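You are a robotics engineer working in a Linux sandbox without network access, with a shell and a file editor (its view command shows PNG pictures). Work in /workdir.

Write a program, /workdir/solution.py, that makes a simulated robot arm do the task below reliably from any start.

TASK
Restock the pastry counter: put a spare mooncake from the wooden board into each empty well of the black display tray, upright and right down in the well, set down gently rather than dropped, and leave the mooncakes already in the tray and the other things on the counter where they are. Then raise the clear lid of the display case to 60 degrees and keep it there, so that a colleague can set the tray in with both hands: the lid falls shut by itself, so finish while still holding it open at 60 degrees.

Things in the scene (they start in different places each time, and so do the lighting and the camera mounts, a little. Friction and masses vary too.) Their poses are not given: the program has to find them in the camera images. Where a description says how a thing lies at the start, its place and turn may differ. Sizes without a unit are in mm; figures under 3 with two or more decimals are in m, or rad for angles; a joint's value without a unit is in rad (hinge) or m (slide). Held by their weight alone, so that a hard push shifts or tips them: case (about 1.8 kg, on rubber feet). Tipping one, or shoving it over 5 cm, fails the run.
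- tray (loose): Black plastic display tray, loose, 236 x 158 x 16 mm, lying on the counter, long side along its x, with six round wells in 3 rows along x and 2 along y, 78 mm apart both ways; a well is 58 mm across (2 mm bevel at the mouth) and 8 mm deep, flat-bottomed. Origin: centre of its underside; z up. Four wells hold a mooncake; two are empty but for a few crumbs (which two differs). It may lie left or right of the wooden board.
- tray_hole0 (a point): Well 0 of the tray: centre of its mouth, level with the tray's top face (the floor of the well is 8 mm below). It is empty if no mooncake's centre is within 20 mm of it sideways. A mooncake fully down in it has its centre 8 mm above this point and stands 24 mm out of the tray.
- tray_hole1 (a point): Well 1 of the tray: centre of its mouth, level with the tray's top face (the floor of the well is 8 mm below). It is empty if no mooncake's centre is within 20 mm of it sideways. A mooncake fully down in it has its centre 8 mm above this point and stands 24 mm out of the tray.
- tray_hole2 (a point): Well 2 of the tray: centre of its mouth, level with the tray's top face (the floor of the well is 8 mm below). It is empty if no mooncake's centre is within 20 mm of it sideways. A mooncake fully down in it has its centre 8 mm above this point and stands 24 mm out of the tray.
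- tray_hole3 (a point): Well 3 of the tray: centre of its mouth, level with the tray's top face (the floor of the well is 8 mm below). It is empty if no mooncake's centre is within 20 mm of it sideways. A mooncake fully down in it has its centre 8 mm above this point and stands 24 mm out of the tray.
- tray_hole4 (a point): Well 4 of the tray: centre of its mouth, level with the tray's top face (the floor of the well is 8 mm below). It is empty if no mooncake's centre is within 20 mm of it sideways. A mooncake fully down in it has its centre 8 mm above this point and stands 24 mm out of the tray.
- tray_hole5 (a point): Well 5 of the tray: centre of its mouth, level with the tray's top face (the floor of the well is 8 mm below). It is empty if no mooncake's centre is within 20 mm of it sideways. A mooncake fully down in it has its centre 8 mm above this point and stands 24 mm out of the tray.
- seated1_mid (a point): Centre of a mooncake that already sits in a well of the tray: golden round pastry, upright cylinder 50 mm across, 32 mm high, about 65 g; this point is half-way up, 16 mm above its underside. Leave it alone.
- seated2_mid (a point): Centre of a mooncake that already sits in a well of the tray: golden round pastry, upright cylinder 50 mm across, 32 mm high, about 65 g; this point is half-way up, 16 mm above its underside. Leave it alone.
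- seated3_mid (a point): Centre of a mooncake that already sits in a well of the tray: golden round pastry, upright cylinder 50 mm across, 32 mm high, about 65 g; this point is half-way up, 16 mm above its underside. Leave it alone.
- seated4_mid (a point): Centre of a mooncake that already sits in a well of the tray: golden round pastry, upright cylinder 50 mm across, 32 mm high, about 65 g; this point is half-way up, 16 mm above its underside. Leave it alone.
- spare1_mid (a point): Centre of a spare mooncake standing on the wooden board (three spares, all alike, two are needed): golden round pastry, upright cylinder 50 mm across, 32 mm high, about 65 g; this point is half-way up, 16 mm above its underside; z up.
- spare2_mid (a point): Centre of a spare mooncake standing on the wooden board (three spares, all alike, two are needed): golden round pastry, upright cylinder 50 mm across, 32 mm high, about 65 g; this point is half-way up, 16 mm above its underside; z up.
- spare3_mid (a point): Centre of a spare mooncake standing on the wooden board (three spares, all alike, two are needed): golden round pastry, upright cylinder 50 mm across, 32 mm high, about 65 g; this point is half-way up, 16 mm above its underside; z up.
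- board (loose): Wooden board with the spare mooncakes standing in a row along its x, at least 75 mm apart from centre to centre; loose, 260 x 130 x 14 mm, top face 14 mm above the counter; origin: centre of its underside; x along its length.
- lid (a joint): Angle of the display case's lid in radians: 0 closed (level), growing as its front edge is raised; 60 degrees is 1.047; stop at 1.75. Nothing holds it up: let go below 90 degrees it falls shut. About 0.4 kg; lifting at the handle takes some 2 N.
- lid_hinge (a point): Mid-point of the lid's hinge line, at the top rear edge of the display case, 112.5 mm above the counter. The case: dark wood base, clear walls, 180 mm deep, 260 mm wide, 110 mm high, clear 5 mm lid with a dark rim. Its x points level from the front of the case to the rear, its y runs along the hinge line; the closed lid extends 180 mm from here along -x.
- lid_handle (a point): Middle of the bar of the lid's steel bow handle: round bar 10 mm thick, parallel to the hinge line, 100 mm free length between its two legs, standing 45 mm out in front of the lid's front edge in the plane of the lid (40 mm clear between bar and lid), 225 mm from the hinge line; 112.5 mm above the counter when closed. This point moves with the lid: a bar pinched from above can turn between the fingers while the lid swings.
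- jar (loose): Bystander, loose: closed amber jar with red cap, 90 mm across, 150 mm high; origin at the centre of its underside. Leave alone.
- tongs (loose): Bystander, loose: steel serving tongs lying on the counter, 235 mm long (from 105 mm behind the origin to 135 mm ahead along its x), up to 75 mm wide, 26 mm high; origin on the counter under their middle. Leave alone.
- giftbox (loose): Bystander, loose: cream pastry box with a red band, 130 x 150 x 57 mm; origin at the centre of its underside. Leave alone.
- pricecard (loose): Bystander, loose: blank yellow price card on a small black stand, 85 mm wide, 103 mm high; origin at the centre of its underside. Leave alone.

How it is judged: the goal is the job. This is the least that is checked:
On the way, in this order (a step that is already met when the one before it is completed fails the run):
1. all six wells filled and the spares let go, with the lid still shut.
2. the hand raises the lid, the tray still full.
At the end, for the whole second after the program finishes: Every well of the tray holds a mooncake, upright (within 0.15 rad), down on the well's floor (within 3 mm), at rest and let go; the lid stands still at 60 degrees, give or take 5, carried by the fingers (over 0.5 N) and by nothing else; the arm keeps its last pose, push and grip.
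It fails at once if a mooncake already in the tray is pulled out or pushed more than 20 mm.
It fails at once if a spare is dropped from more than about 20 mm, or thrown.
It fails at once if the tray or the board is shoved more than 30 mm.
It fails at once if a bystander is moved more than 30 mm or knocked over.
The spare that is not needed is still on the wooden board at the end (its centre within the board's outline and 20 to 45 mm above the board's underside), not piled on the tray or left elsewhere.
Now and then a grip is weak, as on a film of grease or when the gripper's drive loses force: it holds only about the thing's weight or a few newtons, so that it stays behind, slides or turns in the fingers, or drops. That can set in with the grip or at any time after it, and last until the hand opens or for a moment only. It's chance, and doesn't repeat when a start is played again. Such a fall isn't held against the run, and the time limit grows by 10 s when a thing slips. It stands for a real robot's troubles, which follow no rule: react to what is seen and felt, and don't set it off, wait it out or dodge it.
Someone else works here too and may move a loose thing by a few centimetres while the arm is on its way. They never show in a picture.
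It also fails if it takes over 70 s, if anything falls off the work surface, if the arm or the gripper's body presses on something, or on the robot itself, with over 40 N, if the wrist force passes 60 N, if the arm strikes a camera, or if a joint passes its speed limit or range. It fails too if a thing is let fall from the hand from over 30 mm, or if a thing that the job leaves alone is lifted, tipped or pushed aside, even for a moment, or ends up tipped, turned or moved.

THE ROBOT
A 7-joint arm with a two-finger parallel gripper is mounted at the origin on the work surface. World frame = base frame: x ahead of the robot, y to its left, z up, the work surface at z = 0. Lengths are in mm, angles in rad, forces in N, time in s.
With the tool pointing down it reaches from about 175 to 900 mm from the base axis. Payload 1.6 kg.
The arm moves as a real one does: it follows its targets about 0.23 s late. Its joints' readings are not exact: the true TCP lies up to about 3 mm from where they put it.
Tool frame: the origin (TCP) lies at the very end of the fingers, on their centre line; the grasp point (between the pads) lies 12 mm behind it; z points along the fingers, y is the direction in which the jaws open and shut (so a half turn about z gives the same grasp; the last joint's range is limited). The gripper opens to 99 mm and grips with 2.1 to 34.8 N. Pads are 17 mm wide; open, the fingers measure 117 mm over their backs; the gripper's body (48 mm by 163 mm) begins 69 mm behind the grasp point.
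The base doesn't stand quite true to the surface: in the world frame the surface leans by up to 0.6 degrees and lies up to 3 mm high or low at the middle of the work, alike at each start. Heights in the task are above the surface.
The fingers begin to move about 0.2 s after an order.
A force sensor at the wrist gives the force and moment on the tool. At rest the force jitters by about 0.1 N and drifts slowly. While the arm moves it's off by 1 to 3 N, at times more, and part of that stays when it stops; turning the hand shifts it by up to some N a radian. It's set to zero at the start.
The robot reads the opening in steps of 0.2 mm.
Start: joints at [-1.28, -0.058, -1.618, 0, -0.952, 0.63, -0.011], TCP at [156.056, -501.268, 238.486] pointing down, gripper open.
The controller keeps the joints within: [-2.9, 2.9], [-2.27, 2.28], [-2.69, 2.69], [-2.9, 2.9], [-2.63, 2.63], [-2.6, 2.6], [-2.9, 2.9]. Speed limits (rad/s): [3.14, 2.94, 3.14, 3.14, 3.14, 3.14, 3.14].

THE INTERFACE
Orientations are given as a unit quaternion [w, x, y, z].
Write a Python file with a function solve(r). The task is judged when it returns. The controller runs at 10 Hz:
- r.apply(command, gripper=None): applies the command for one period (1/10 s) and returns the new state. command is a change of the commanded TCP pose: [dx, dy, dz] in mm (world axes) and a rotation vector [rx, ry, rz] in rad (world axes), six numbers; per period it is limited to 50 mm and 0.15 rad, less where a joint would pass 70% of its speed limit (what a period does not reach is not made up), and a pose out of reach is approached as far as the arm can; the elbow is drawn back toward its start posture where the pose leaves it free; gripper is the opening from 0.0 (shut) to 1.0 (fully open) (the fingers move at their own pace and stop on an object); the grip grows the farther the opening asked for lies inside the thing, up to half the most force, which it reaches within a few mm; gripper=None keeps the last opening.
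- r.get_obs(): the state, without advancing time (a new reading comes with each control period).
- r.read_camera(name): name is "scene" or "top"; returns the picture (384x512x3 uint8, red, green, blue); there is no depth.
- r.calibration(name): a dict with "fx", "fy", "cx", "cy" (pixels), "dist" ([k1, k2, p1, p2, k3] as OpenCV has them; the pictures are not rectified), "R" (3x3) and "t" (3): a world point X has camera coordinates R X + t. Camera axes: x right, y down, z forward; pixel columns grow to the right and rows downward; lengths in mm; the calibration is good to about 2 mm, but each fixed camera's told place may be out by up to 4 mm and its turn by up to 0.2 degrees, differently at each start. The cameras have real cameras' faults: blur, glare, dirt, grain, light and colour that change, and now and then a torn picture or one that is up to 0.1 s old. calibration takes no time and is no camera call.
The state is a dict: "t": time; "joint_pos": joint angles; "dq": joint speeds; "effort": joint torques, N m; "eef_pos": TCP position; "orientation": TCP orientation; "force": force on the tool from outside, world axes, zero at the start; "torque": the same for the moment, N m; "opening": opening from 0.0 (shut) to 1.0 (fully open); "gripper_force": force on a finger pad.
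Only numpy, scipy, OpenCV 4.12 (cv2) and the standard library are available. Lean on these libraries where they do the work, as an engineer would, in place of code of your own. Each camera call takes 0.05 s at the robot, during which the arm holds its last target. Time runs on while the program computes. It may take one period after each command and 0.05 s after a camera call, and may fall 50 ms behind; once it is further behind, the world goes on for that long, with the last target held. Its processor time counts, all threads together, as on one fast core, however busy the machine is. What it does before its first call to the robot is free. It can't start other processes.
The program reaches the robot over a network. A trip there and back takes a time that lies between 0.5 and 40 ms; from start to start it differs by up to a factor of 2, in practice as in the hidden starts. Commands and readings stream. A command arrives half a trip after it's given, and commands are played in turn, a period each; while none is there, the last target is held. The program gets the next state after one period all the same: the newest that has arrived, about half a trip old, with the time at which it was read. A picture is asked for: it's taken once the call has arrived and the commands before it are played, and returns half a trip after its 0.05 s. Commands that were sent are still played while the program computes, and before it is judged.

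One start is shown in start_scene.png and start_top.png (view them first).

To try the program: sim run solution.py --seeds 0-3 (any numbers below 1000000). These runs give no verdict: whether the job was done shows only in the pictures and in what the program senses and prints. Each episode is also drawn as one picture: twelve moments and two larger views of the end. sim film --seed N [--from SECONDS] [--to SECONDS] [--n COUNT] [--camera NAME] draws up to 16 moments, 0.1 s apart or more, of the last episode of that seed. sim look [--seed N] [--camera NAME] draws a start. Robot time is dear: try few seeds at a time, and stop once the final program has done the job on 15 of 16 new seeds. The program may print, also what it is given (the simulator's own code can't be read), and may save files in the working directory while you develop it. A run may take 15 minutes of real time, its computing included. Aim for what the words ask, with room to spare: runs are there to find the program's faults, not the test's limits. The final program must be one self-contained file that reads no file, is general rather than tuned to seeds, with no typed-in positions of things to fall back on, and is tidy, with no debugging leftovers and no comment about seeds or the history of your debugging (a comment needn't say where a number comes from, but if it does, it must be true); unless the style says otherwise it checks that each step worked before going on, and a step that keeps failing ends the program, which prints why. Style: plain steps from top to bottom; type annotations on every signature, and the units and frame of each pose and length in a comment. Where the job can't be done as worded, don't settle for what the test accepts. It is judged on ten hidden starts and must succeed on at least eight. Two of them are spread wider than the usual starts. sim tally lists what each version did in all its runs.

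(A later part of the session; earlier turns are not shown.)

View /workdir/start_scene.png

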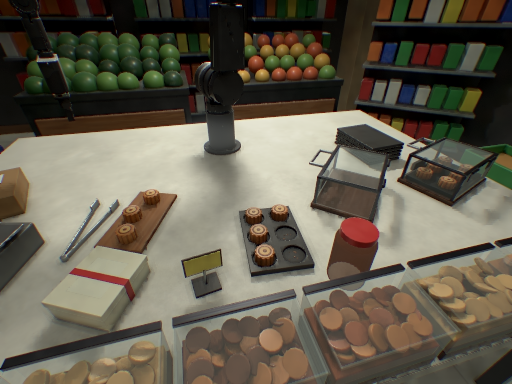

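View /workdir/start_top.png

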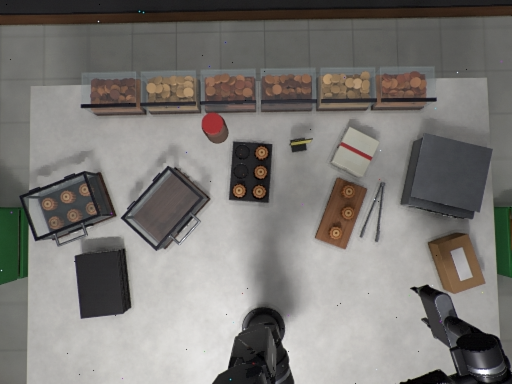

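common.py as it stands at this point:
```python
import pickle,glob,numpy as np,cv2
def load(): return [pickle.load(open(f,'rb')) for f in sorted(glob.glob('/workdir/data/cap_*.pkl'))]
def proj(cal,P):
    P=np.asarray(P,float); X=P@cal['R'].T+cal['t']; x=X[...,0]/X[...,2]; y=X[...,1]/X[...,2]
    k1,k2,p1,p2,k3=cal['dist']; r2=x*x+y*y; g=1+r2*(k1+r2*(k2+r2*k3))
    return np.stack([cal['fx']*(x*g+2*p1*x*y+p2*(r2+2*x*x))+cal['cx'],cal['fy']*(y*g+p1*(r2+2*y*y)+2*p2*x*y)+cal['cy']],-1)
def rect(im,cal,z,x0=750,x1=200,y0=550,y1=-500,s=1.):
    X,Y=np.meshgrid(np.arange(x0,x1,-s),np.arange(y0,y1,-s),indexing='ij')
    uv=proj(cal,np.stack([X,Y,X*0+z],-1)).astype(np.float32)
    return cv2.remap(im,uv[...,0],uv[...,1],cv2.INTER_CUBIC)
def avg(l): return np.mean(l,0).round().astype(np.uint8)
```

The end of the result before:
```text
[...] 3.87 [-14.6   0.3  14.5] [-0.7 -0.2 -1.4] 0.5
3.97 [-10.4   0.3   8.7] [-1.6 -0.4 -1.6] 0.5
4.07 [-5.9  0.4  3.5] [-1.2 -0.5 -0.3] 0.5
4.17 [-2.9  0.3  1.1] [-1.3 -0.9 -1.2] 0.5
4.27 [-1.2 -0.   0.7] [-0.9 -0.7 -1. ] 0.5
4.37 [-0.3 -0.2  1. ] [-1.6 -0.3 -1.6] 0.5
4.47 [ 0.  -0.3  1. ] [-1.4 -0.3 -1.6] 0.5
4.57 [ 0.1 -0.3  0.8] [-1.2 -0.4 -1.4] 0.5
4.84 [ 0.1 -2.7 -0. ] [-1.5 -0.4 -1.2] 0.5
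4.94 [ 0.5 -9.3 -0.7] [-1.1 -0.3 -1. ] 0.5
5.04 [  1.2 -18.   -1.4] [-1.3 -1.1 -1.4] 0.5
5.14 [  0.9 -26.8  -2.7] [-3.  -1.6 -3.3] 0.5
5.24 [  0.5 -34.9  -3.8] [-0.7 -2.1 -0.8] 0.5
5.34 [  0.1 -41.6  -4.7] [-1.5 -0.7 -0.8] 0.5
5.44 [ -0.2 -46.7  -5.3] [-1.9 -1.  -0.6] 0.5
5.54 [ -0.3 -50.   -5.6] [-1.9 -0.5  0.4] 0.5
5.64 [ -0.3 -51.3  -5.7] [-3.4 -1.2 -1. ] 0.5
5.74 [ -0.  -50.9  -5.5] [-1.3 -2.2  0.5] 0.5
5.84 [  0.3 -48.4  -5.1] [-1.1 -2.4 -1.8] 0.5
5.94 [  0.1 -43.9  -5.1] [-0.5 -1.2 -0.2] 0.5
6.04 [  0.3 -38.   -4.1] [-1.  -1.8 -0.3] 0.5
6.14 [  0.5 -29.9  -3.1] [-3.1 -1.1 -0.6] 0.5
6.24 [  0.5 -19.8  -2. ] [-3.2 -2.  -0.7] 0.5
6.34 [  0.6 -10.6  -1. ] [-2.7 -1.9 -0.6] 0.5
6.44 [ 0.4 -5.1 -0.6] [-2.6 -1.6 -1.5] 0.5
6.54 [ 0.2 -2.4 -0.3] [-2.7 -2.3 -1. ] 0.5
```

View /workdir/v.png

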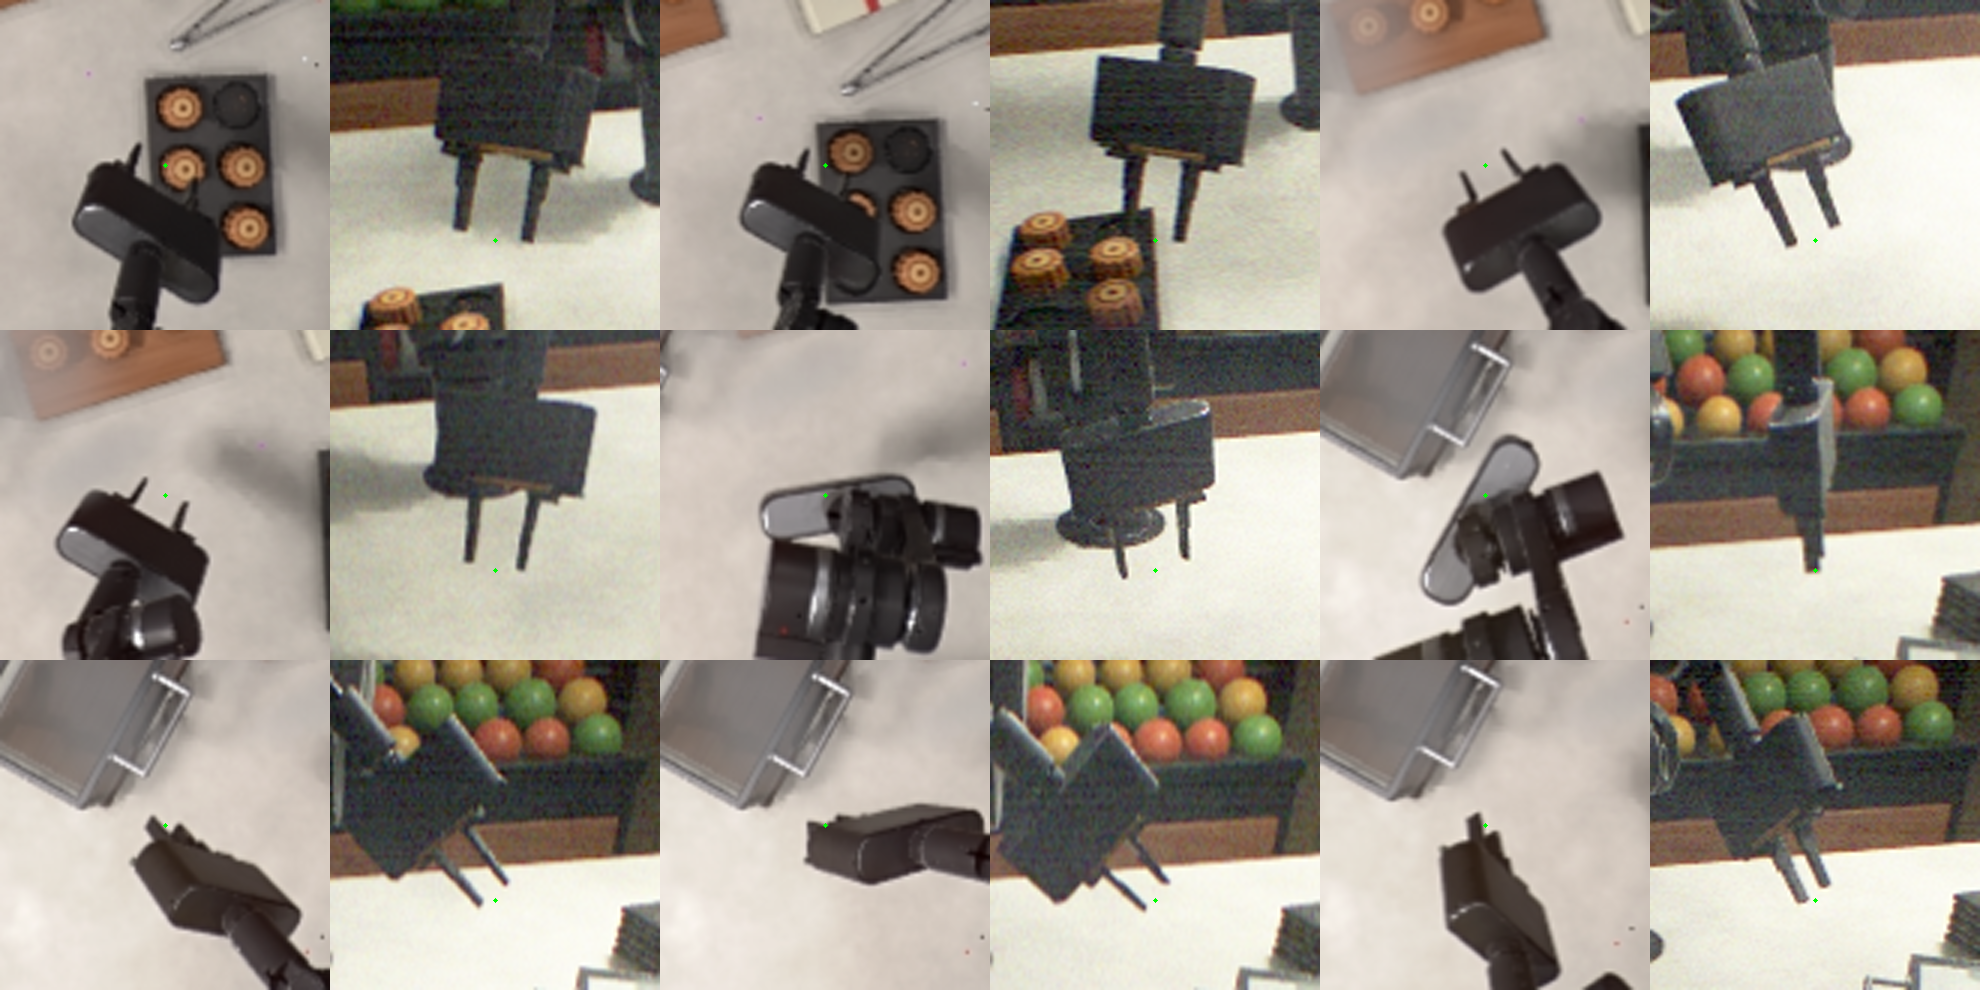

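```bash
cd /workdir; cat > kin.py <<'E'
from common import *
from scipy.spatial.transform import Rotation as Ro
from scipy.optimize import least_squares
log,ims,cal=pickle.load(open('data/exp1.pkl','rb'))
Q=np.array([s['joint_pos'] for s,_ in log]);P=np.array([s['eef_pos'] for s,_ in log]);R=Ro.from_quat([s['orientation'] for s,_ in log],scalar_first=True)
def fkR(x,Q):
    r=Ro.identity(len(Q)); out=[]
    for j in range(7):
        a=x[3*j:3*j+3]; r=r*Ro.from_rotvec(Q[:,j:j+1]*a/np.linalg.norm(a)); out.append(r)
    return out,r*Ro.from_rotvec(x[21:24])
best=None
rng=np.random.default_rng(0)
for k in range(30):
    x=rng.normal(size=24); x[:3]=[0,0,1]
    o=least_squares(lambda x:(fkR(x,Q[::3])[1]*R[::3].inv()).as_rotvec().ravel(),x,max_nfev=60)
    if best is None or o.cost<best.cost: best=o
    if o.cost<1e-5:break
x=best.x;print(best.cost);A=x[:21].reshape(7,3);A=A/np.linalg.norm(A,axis=1)[:,None];print(A.round(3),Ro.from_rotvec(x[21:]).as_matrix().round(3))
x[:21]=A.round(1).ravel() if abs(A-A.round()).max()<.05 else A.ravel()
rs,_=fkR(x,Q)
M=np.concatenate([np.tile(np.eye(3),(len(Q),1,1))]+[r.as_matrix() for r in rs],2).reshape(-1,24)
l=np.linalg.lstsq(M,P.ravel(),rcond=1e-5)[0];print(l.reshape(8,3).round(1),np.abs(M@l-P.ravel()).max())
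E
python3 kin.py
```

View /workdir/pics/film_21_0.png

```text
4.771715340008415e-19
[[ 0. -0.  1.]
 [ 0.  1. -0.]
 [ 0. -1. -0.]
 [ 0.  0.  1.]
 [ 0. -1.  0.]
 [-0.  1. -0.]
 [ 0.  0.  1.]] [[ 1. -0. -0.]
 [ 0.  1.  0.]
 [ 0. -0.  1.]]
[[ -0.    0.  139.5]
 [ -0.    4.5 139.5]
 [ -0.    4.5 360.5]
 [  0.    4.5 233.9]
 [  0.   -2.5 233.9]
 [ -0.   -2.5 132.3]
 [  0.   -2.5 149.2]
 [ -0.    0.  149.2]] 9.094947017729282e-13
```

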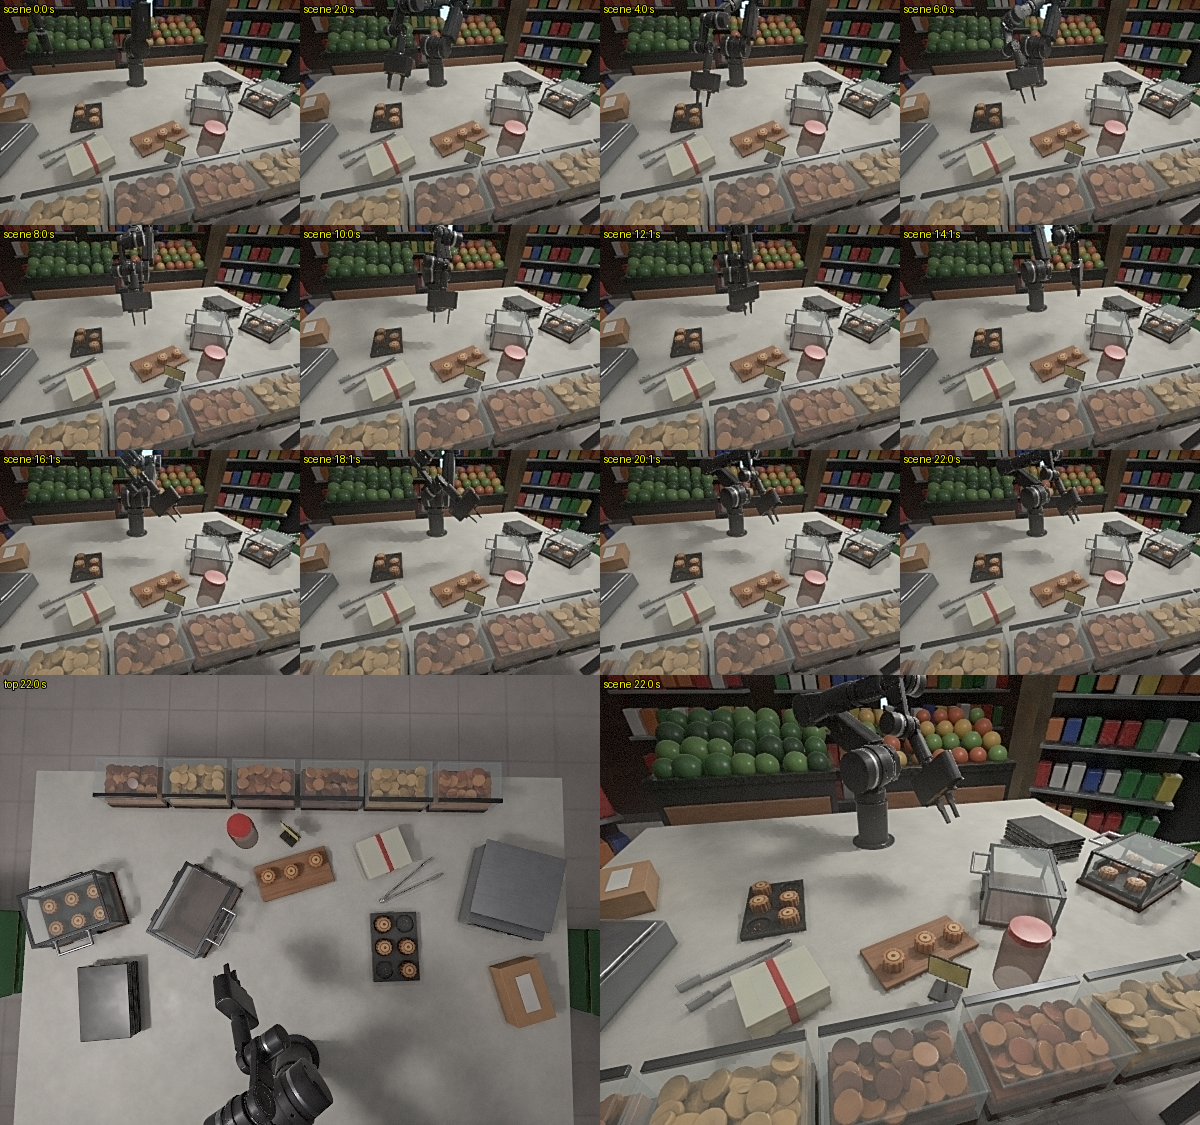

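```bash
cd /workdir; cat > p1.py <<'E'
from common import *
D=load()
def tmpl(prof,s,R):
    n=int(R/s); g=np.arange(-n,n+1)*s; r=np.hypot(*np.meshgrid(g,g)); return np.interp(r,np.arange(len(prof))*1.,prof).astype(np.float32)
prof=np.interp(np.arange(40),[0,2,6,9,12,14,17,22,27],[.4,.5,1,1,.6,.7,.45,.55,.2])
for it in range(2):
  acc={'top':[],'scene':[]}
  for d in D:
    im=avg(d['top']); R=rect(im,d['top_cal'],43,800,150,600,-600,2.)[...,1].astype(np.float32)
    m=cv2.matchTemplate(R,tmpl(prof,2,20),cv2.TM_CCOEFF_NORMED); sc=[]
    for k in range(9):
        _,v,_,(j,i)=cv2.minMaxLoc(m); cv2.circle(m,(j,i),15,-1,-1); x,y=800-2*(i+10),600-2*(j+10); sc.append((round(v,2),x,y))
        if k<7:
          for c in acc:
            P=rect(avg(d[c]),d[c+'_cal'],43,x+45,x-45.1,y+45,y-45.1,.5).astype(np.float32)
            mm=cv2.matchTemplate(P[...,1],tmpl(prof,.5,20),cv2.TM_CCOEFF_NORMED)[20:-20,20:-20]; _,v,_,(j,i)=cv2.minMaxLoc(mm)
            if v>.7: q=P[i:i+121,j:j+121]; acc[c].append(q/q[30:90,30:90].mean())
    if it: print(sc)
  g=np.arange(-60,61)*.5; r=np.hypot(*np.meshgrid(g,g))
  for c in acc:
    A=np.mean(acc[c],0); p=np.array([A[abs(r-k)<.5].mean(0) for k in range(30)]); print(c,len(acc[c])); print(p.T.round(2))
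    if c=='top':prof=p[:,1]
cv2.imwrite('v.png',cv2.resize(np.hstack([np.mean(acc[c],0) for c in acc])[...,::-1]*130,None,fx=3,fy=3))
E
python3 p1.py
```

View /workdir/v.png

```text
top 139
[[0.89 0.92 0.97 1.07 1.19 1.32 1.43 1.52 1.57 1.59 1.58 1.52 1.43 1.32
  1.23 1.18 1.18 1.23 1.29 1.33 1.34 1.3  1.22 1.11 0.98 0.86 0.75 0.68
  0.64 0.62]
 [0.55 0.57 0.62 0.72 0.84 0.97 1.09 1.18 1.23 1.25 1.23 1.17 1.07 0.94
  0.84 0.78 0.77 0.81 0.87 0.91 0.93 0.9  0.84 0.75 0.65 0.55 0.48 0.43
  0.41 0.41]
 [0.27 0.29 0.33 0.42 0.53 0.64 0.75 0.83 0.88 0.9  0.88 0.82 0.73 0.62
  0.53 0.47 0.47 0.52 0.58 0.64 0.66 0.65 0.6  0.53 0.45 0.38 0.32 0.29
  0.29 0.3 ]]
scene 25
[[0.89 0.9  0.94 1.04 1.16 1.3  1.41 1.49 1.53 1.55 1.54 1.51 1.43 1.32
  1.22 1.15 1.15 1.2  1.26 1.3  1.3  1.25 1.16 1.04 0.93 0.82 0.73 0.67
  0.63 0.61]
 [0.51 0.53 0.58 0.68 0.82 0.97 1.1  1.19 1.24 1.26 1.25 1.21 1.12 0.99
  0.87 0.78 0.76 0.8  0.86 0.9  0.9  0.87 0.8  0.72 0.64 0.56 0.51 0.47
  0.46 0.45]
 [0.36 0.37 0.4  0.46 0.55 0.65 0.73 0.79 0.82 0.83 0.83 0.81 0.75 0.67
  0.58 0.52 0.51 0.53 0.57 0.6  0.61 0.59 0.55 0.5  0.45 0.41 0.38 0.36
  0.36 0.36]]
[(0.93, 612, -200), (0.92, 456, -198), (0.92, 568, 76), (0.92, 534, -200), (0.91, 640, 30), (0.91, 556, 172), (0.9, 454, -276), (0.66, 262, -572), (0.63, 530, -270)]
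[(0.92, 386, -300), (0.92, 390, -380), (0.91, 312, -382), (0.89, 466, -296), (0.87, 684, -62), (0.86, 644, 22), (0.85, 626, 100), (0.69, 470, -370), (0.57, 318, 140)]
[(0.91, 300, -346), (0.89, 472, -378), (0.89, 422, -440), (0.88, 562, 32), (0.88, 538, 120), (0.88, 526, -52), (0.88, 362, -392), (0.67, 348, -278), (0.58, 408, -326)]
[(0.93, 426, -178), (0.92, 502, -194), (0.92, 430, -12), (0.92, 580, -210), (0.89, 564, -286), (0.88, 516, 138), (0.88, 452, 72), (0.6, 410, -252), (0.58, 558, 558)]
[(0.94, 628, 34), (0.94, 624, -42), (0.94, 472, 40), (0.93, 364, -310), (0.91, 546, -274), (0.9, 548, -40), (0.9, 470, -310), (0.6, 418, -310), (0.6, 446, 146)]
[(0.93, 416, -238), (0.91, 578, -178), (0.9, 570, -256), (0.9, 494, -248), (0.89, 574, -42), (0.83, 422, 38), (0.83, 504, 10), (0.6, 534, -208), (0.59, 426, -160)]
[(0.93, 514, -58), (0.9, 592, -46), (0.89, 504, 20), (0.87, 388, -266), (0.87, 556, -276), (0.86, 580, 30), (0.84, 474, -290), (0.57, 424, 10), (0.56, 468, -26)]
[(0.94, 526, 0), (0.94, 604, 38), (0.91, 360, -292), (0.91, 528, -340), (0.91, 436, -278), (0.9, 450, -40), (0.9, 512, -264), (0.67, 450, -348), (0.6, 538, -140)]
[(0.92, 668, -70), (0.91, 510, -142), (0.9, 666, -146), (0.9, 586, -144), (0.88, 412, -490), (0.85, 400, -404), (0.79, 358, -328), (0.6, 624, -102), (0.58, 684, 24)]
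[(0.92, 596, 80), (0.92, 540, -164), (0.92, 440, 86), (0.91, 442, -190), (0.91, 518, 84), (0.9, 516, 8), (0.88, 618, -202), (0.63, 476, 44), (0.6, 558, 42)]
[(0.94, 360, -368), (0.94, 438, -374), (0.92, 364, -292), (0.91, 520, -302), (0.88, 652, -38), (0.87, 484, -42), (0.86, 566, -48), (0.71, 444, -290), (0.61, 380, -504)]
[(0.93, 440, -278), (0.92, 642, -2), (0.92, 364, -254), (0.9, 464, -206), (0.9, 536, -230), (0.9, 588, 66), (0.88, 640, -94), (0.67, 510, -298), (0.64, 440, -504)]
[(0.95, 608, 72), (0.92, 456, 108), (0.9, 588, -4), (0.9, 514, -318), (0.89, 436, 32), (0.86, 444, -234), (0.8, 450, -140), (0.67, 530, 88), (0.57, 656, -398)]
[(0.95, 572, -238), (0.95, 526, -140), (0.95, 450, -112), (0.93, 598, -164), (0.91, 544, 116), (0.88, 472, 66), (0.87, 624, 146), (0.62, 556, 220), (0.6, 764, -160)]
[(0.94, 692, 96), (0.94, 622, 64), (0.92, 590, 134), (0.91, 550, -230), (0.9, 662, 168), (0.89, 588, -146), (0.88, 482, -286), (0.59, 626, 238), (0.58, 506, -86)]
[(0.94, 580, 18), (0.92, 428, 52), (0.92, 504, 36), (0.91, 522, -342), (0.91, 438, -314), (0.91, 344, -306), (0.88, 522, 110), (0.63, 594, 90), (0.63, 758, -210)]
[(0.94, 408, -278), (0.93, 666, -164), (0.92, 416, -356), (0.91, 494, -348), (0.89, 580, -130), (0.89, 528, -66), (0.88, 340, -364), (0.68, 484, -266), (0.6, 334, -282)]
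[(0.94, 424, -14), (0.94, 502, -22), (0.93, 484, -326), (0.92, 416, -90), (0.91, 492, -98), (0.9, 406, -306), (0.9, 574, -322), (0.61, 228, 466), (0.6, 460, -54)]
[(0.93, 472, 62), (0.92, 566, 6), (0.91, 640, 26), (0.91, 492, -12), (0.89, 480, -284), (0.87, 610, -166), (0.87, 538, -232), (0.63, 620, 100), (0.58, 518, 36)]
[(0.94, 524, -32), (0.94, 434, 30), (0.93, 602, -18), (0.92, 364, -228), (0.92, 588, 60), (0.89, 428, -290), (0.83, 460, -370), (0.6, 554, 12), (0.6, 452, -48)]
top 140
[[0.89 0.92 0.97 1.07 1.19 1.32 1.44 1.53 1.58 1.6  1.59 1.53 1.44 1.33
  1.23 1.18 1.18 1.23 1.3  1.34 1.35 1.31 1.23 1.11 0.99 0.86 0.75 0.68
  0.63 0.62]
 [0.54 0.56 0.61 0.71 0.84 0.97 1.09 1.18 1.24 1.25 1.23 1.17 1.07 0.94
  0.84 0.77 0.76 0.8  0.87 0.91 0.93 0.9  0.84 0.75 0.65 0.55 0.47 0.42
  0.4  0.4 ]
 [0.25 0.27 0.32 0.41 0.52 0.64 0.74 0.82 0.88 0.89 0.88 0.82 0.73 0.61
  0.52 0.46 0.46 0.51 0.58 0.63 0.66 0.64 0.59 0.52 0.44 0.37 0.31 0.28
  0.28 0.29]]
scene 90
[[0.91 0.93 0.96 1.04 1.15 1.29 1.41 1.5  1.54 1.55 1.55 1.51 1.44 1.32
  1.21 1.14 1.15 1.22 1.3  1.35 1.35 1.31 1.22 1.12 1.02 0.92 0.85 0.8
  0.76 0.75]
 [0.54 0.55 0.59 0.68 0.81 0.96 1.1  1.19 1.24 1.26 1.25 1.21 1.12 0.99
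  0.85 0.76 0.76 0.81 0.89 0.94 0.94 0.91 0.85 0.78 0.7  0.63 0.59 0.56
  0.54 0.54]
 [0.39 0.4  0.42 0.47 0.55 0.65 0.73 0.79 0.81 0.82 0.83 0.81 0.75 0.66
  0.57 0.51 0.51 0.54 0.6  0.63 0.64 0.62 0.58 0.53 0.49 0.45 0.43 0.41
  0.41 0.41]]
[ WARN:0@8.153] global loadsave.cpp:1063 imwrite_ Unsupported depth image for selected encoder is fallbacked to CV_8U.
```

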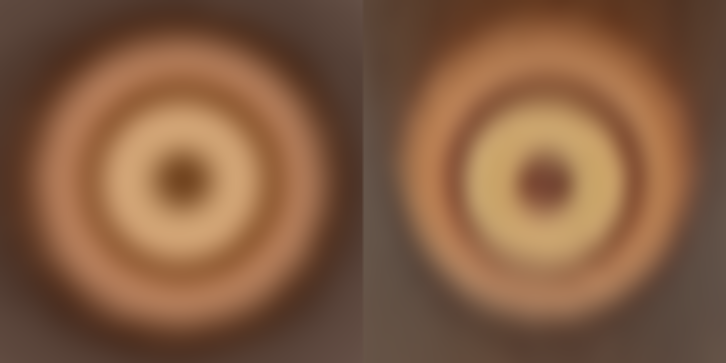

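```bash
cd /workdir; cat > per.py <<'E'
from __future__ import annotations
import itertools
from dataclasses import dataclass, replace
from typing import Any
import cv2
import numpy as np
from scipy.optimize import least_squares, minimize
from scipy.spatial.transform import Rotation
Array=np.ndarray
UP=np.array([0.,0,1])

@dataclass
class View:
    K: Array
    dist: Array
    R: Array
    t: Array
    image: Array
    @property
    def centre(self): return -self.R.T@self.t
    def project(self, points):
        return cv2.projectPoints(np.reshape(points,(-1,3)).astype(float),cv2.Rodrigues(self.R)[0],self.t,self.K,self.dist)[0][:,0]
    def flatten(self, centre, half, step):
        nx,ny=(round(h/step) for h in half)
        corner=centre-step*np.array([nx,ny,0])
        H=np.c_[step*self.R[:,:2],self.R@corner+self.t]
        maps=cv2.initUndistortRectifyMap(self.K,self.dist,np.linalg.inv(H),np.eye(3),(2*nx+1,2*ny+1),cv2.CV_32FC1)
        return cv2.remap(self.image,*maps,cv2.INTER_CUBIC,borderMode=cv2.BORDER_REPLICATE)
def mkview(cal,ims):
    K=np.array([[cal['fx'],0,cal['cx']],[0,cal['fy'],cal['cy']],[0,0,1]])
    return View(K,cal['dist'],cal['R'],cal['t'],np.median(ims,0).astype(np.float32))
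PROF=[.55,.62,.85,1.09,1.24,1.24,1.07,.84,.76,.88,.93,.84]
def match(view,centre,half,step,rad=19):
    n=round(rad/step); r=step*np.hypot(*np.mgrid[-n:n+1,-n:n+1])
    T=np.interp(r,2*np.arange(len(PROF)),PROF).astype(np.float32)
    P=view.flatten(centre,[h+n*step for h in half],step)
    m=cv2.matchTemplate(cv2.cvtColor(P,cv2.COLOR_RGB2GRAY),T,cv2.TM_CCOEFF_NORMED,mask=(r<=rad).astype(np.float32))
    return np.nan_to_num(m,posinf=0,neginf=0),P[n:-n,n:-n]
def spot(view,centre,half):
    m,_=match(view,centre,(half,half),1.)
    _,v,_,(j,i)=cv2.minMaxLoc(m[1:-1,1:-1]); i+=1;j+=1
    f=lambda a,b,c: np.clip(.5*(a-c)/min(a-2*b+c,-1e-6),-1,1)
    return centre+[j-half+f(*m[i,j-1:j+2]),i-half+f(*m[i-1:i+2,j]),0],v
E
cat > p2.py <<'E'
from common import *
from per import *
import time
D=load()
W=np.array([[x,y] for x in(-78,0,78) for y in(-39,39)])
out=[]
for d in D:
    V=[mkview(d[c+'_cal'],d[c][:3]) for c in('top','scene')]
    t=time.process_time()
    m,P=match(V[0],np.array([470,0,43.]),(330,660),2.)
    C=[];sc=[]
    for k in range(9):
        _,v,_,(j,i)=cv2.minMaxLoc(m); cv2.circle(m,(j,i),15,-1,-1); sc.append(round(v,2)); C.append(np.array([140+2*j,-660+2*i,43.]))
    t1=time.process_time()-t
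    a=[spot(V[0],c,4) for c in C[:7]]; b=[spot(V[1],c,20) for c in C[:7]]
    print(sc,round(t1,3),round(time.process_time()-t,3)); print('   ',[round(x[1],2) for x in b],[tuple((y[0]-x[0])[:2].round().astype(int).tolist()) for x,y in zip(a,b)])
    X=np.array([x[0][:2] for x in a]); dd=np.linalg.norm(X[:,None]-X,axis=2); print('   ',np.sort(dd[np.triu_indices(7,1)])[:7].round(1))
E
python3 p2.py
```

```text
[0.93, 0.92, 0.92, 0.92, 0.91, 0.9, 0.88, 0.57, 0.51] 0.072 0.118
    [0.79, 0.89, 0.87, 0.78, 0.89, 0.85, 0.92] [(2, -4), (8, -5), (2, -3), (2, -3), (8, -5), (8, -4), (7, -5)]
    [ 77.6  77.8  78.3  85.2  96.9 110.3 156.1]
[0.93, 0.93, 0.91, 0.91, 0.91, 0.9, 0.89, 0.6, 0.56] 0.069 0.118
    [0.85, 0.85, 0.87, 0.92, 0.89, 0.91, 0.82] [(-4, -3), (-5, -3), (-8, 2), (-7, 0), (-3, -3), (-7, 1), (-4, -3)]
    [ 78.4  78.8  78.9  80.9  93.2 111.5 111.6]
[0.93, 0.91, 0.91, 0.91, 0.9, 0.89, 0.88, 0.56, 0.54] 0.062 0.109
    [0.93, 0.86, 0.87, 0.89, 0.89, 0.91, 0.91] [(-6, 0), (-8, -1), (-7, -1), (-12, 1), (-12, 2), (-12, 2), (-6, -1)]
    [ 77.3  77.7  79.1  91.4  91.8 110.8 155. ]
[0.91, 0.91, 0.9, 0.88, 0.88, 0.87, 0.86, 0.59, 0.55] 0.059 0.107
    [0.93, 0.91, 0.92, 0.91, 0.9, 0.92, 0.93] [(-6, 4), (2, 3), (2, 3), (1, 3), (-5, 3), (-4, 3), (1, 3)]
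    [ 78.   78.   78.9  87.4  90.7 110.9 156.9]
[0.94, 0.94, 0.93, 0.91, 0.9, 0.9, 0.89, 0.54, 0.53] 0.067 0.113
    [0.84, 0.9, 0.91, 0.89, 0.92, 0.85, 0.88] [(-12, -5), (2, -1), (1, -2), (0, -2), (-8, -4), (-9, -5), (1, -2)]
    [ 76.6  77.3  83.5 106.6 109.2 109.4 155.2]
[0.96, 0.92, 0.9, 0.9, 0.89, 0.88, 0.84, 0.52, 0.5] 0.056 0.103
    [0.82, 0.72, 0.88, 0.74, 0.63, 0.74, 0.57] [(-11, 2), (-4, -2), (-4, -1), (-13, 2), (-7, -2), (-6, -2), (-14, 3)]
    [ 76.3  77.4  78.   84.9  87.9 108.9 137. ]
[0.94, 0.92, 0.92, 0.91, 0.89, 0.87, 0.85, 0.55, 0.54] 0.06 0.108
    [0.77, 0.64, 0.77, 0.63, 0.77, 0.69, 0.62] [(-2, -2), (-1, -1), (-10, -3), (-13, -3), (0, -2), (-1, -1), (-11, -3)]
    [ 77.6  77.7  78.5  78.6  82.5  89.9 109.3]
[0.94, 0.92, 0.92, 0.91, 0.91, 0.9, 0.88, 0.58, 0.54] 0.068 0.115
    [0.93, 0.94, 0.9, 0.93, 0.93, 0.92, 0.94] [(-8, 5), (-6, 5), (-9, 5), (-2, 2), (-3, 2), (-4, 2), (-3, 2)]
    [ 77.2  77.5  78.3  86.2  86.2 110.3 154.7]
[0.91, 0.91, 0.9, 0.9, 0.89, 0.89, 0.88, 0.64, 0.61] 0.061 0.108
    [0.9, 0.89, 0.9, 0.63, 0.67, 0.69, 0.87] [(7, 2), (8, 1), (7, 1), (-5, 0), (-4, 0), (-3, 1), (7, 1)]
    [ 77.2  78.1  78.3  86.6  87.2 110.2 156.4]
[0.94, 0.93, 0.9, 0.9, 0.89, 0.89, 0.87, 0.58, 0.5] 0.064 0.111
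    [0.9, 0.91, 0.92, 0.82, 0.89, 0.84, 0.82] [(-14, -3), (-13, -2), (-12, -2), (-5, -2), (-5, -2), (-5, -2), (-6, -3)]
    [ 77.3  77.6  78.4  85.6 101.5 109.1 109.3]
[0.93, 0.92, 0.92, 0.91, 0.9, 0.88, 0.88, 0.55, 0.54] 0.06 0.109
    [0.77, 0.85, 0.88, 0.79, 0.81, 0.83, 0.87] [(2, 0), (2, 0), (3, 0), (-4, 2), (2, 0), (-3, 1), (-2, 1)]
    [ 76.6  78.1  81.9  86.5 109.8 110.  155.6]
[0.94, 0.91, 0.91, 0.9, 0.89, 0.87, 0.87, 0.54, 0.53] 0.059 0.104
    [0.91, 0.94, 0.87, 0.91, 0.88, 0.87, 0.91] [(0, -4), (0, -4), (5, -4), (-1, -4), (6, -4), (6, -4), (6, -4)]
    [ 76.2  77.3  79.2  86.6  92.4 107.9 111.4]
[0.94, 0.92, 0.9, 0.88, 0.86, 0.86, 0.83, 0.5, 0.5] 0.058 0.1
    [0.91, 0.79, 0.84, 0.82, 0.89, 0.85, 0.83] [(6, -5), (-3, -5), (5, -5), (5, -5), (6, -5), (-4, -5), (-4, -4)]
    [ 77.7  79.   92.4 109.7 155.4 156.3 173.5]
[0.95, 0.94, 0.93, 0.93, 0.93, 0.92, 0.91, 0.55, 0.54] 0.058 0.102
    [0.93, 0.89, 0.93, 0.91, 0.93, 0.91, 0.92] [(-5, -3), (-10, -2), (-5, -3), (-10, -3), (-6, -3), (-11, -2), (-5, -4)]
    [ 77.2  79.   80.   85.   86.7 108.9 157.2]
[0.93, 0.92, 0.92, 0.9, 0.9, 0.89, 0.87, 0.51, 0.5] 0.062 0.101
    [0.92, 0.93, 0.93, 0.92, 0.93, 0.94, 0.92] [(0, -2), (-1, -1), (-9, -1), (-1, -2), (-9, -1), (0, -1), (-8, -1)]
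    [ 75.9  77.2  77.9  79.3  88.4  92.4 109. ]
[0.94, 0.93, 0.93, 0.93, 0.92, 0.89, 0.89, 0.55, 0.54] 0.056 0.099
    [0.95, 0.91, 0.92, 0.93, 0.92, 0.93, 0.9] [(-7, 2), (4, 0), (3, 0), (4, 0), (-7, 2), (4, -1), (-8, 2)]
    [ 77.7  77.8  78.1  89.1  94.3 110.4 110.7]
[0.95, 0.93, 0.93, 0.9, 0.89, 0.88, 0.85, 0.57, 0.55] 0.063 0.104
    [0.92, 0.87, 0.93, 0.89, 0.88, 0.89, 0.84] [(4, 5), (11, 6), (4, 5), (4, 5), (11, 6), (11, 7), (11, 6)]
    [ 77.1  78.7  78.7  82.6  93.3 109.6 111.8]
[0.95, 0.94, 0.94, 0.94, 0.94, 0.92, 0.9, 0.58, 0.56] 0.059 0.095
    [0.91, 0.87, 0.87, 0.85, 0.87, 0.87, 0.86] [(0, -3), (8, -2), (8, -3), (-2, -3), (-2, -3), (8, -3), (8, -3)]
    [ 76.3  77.   77.6  78.4  81.   89.5 109.3]
[0.92, 0.91, 0.91, 0.91, 0.9, 0.88, 0.88, 0.56, 0.53] 0.053 0.111
    [0.72, 0.85, 0.75, 0.73, 0.76, 0.84, 0.8] [(6, 0), (6, 0), (6, 0), (5, 0), (-2, 1), (-2, 0), (-3, 0)]
    [ 76.9  76.9  77.4  79.   96.7 109.6 154.4]
[0.93, 0.92, 0.92, 0.91, 0.9, 0.9, 0.85, 0.52, 0.51] 0.061 0.111
    [0.89, 0.84, 0.9, 0.89, 0.91, 0.9, 0.89] [(-5, -2), (-18, -2), (-4, -2), (-17, -3), (-3, -2), (-5, -2), (-17, -5)]
    [ 77.7  78.9  85.   89.2 109.2 110.4 155.9]
```

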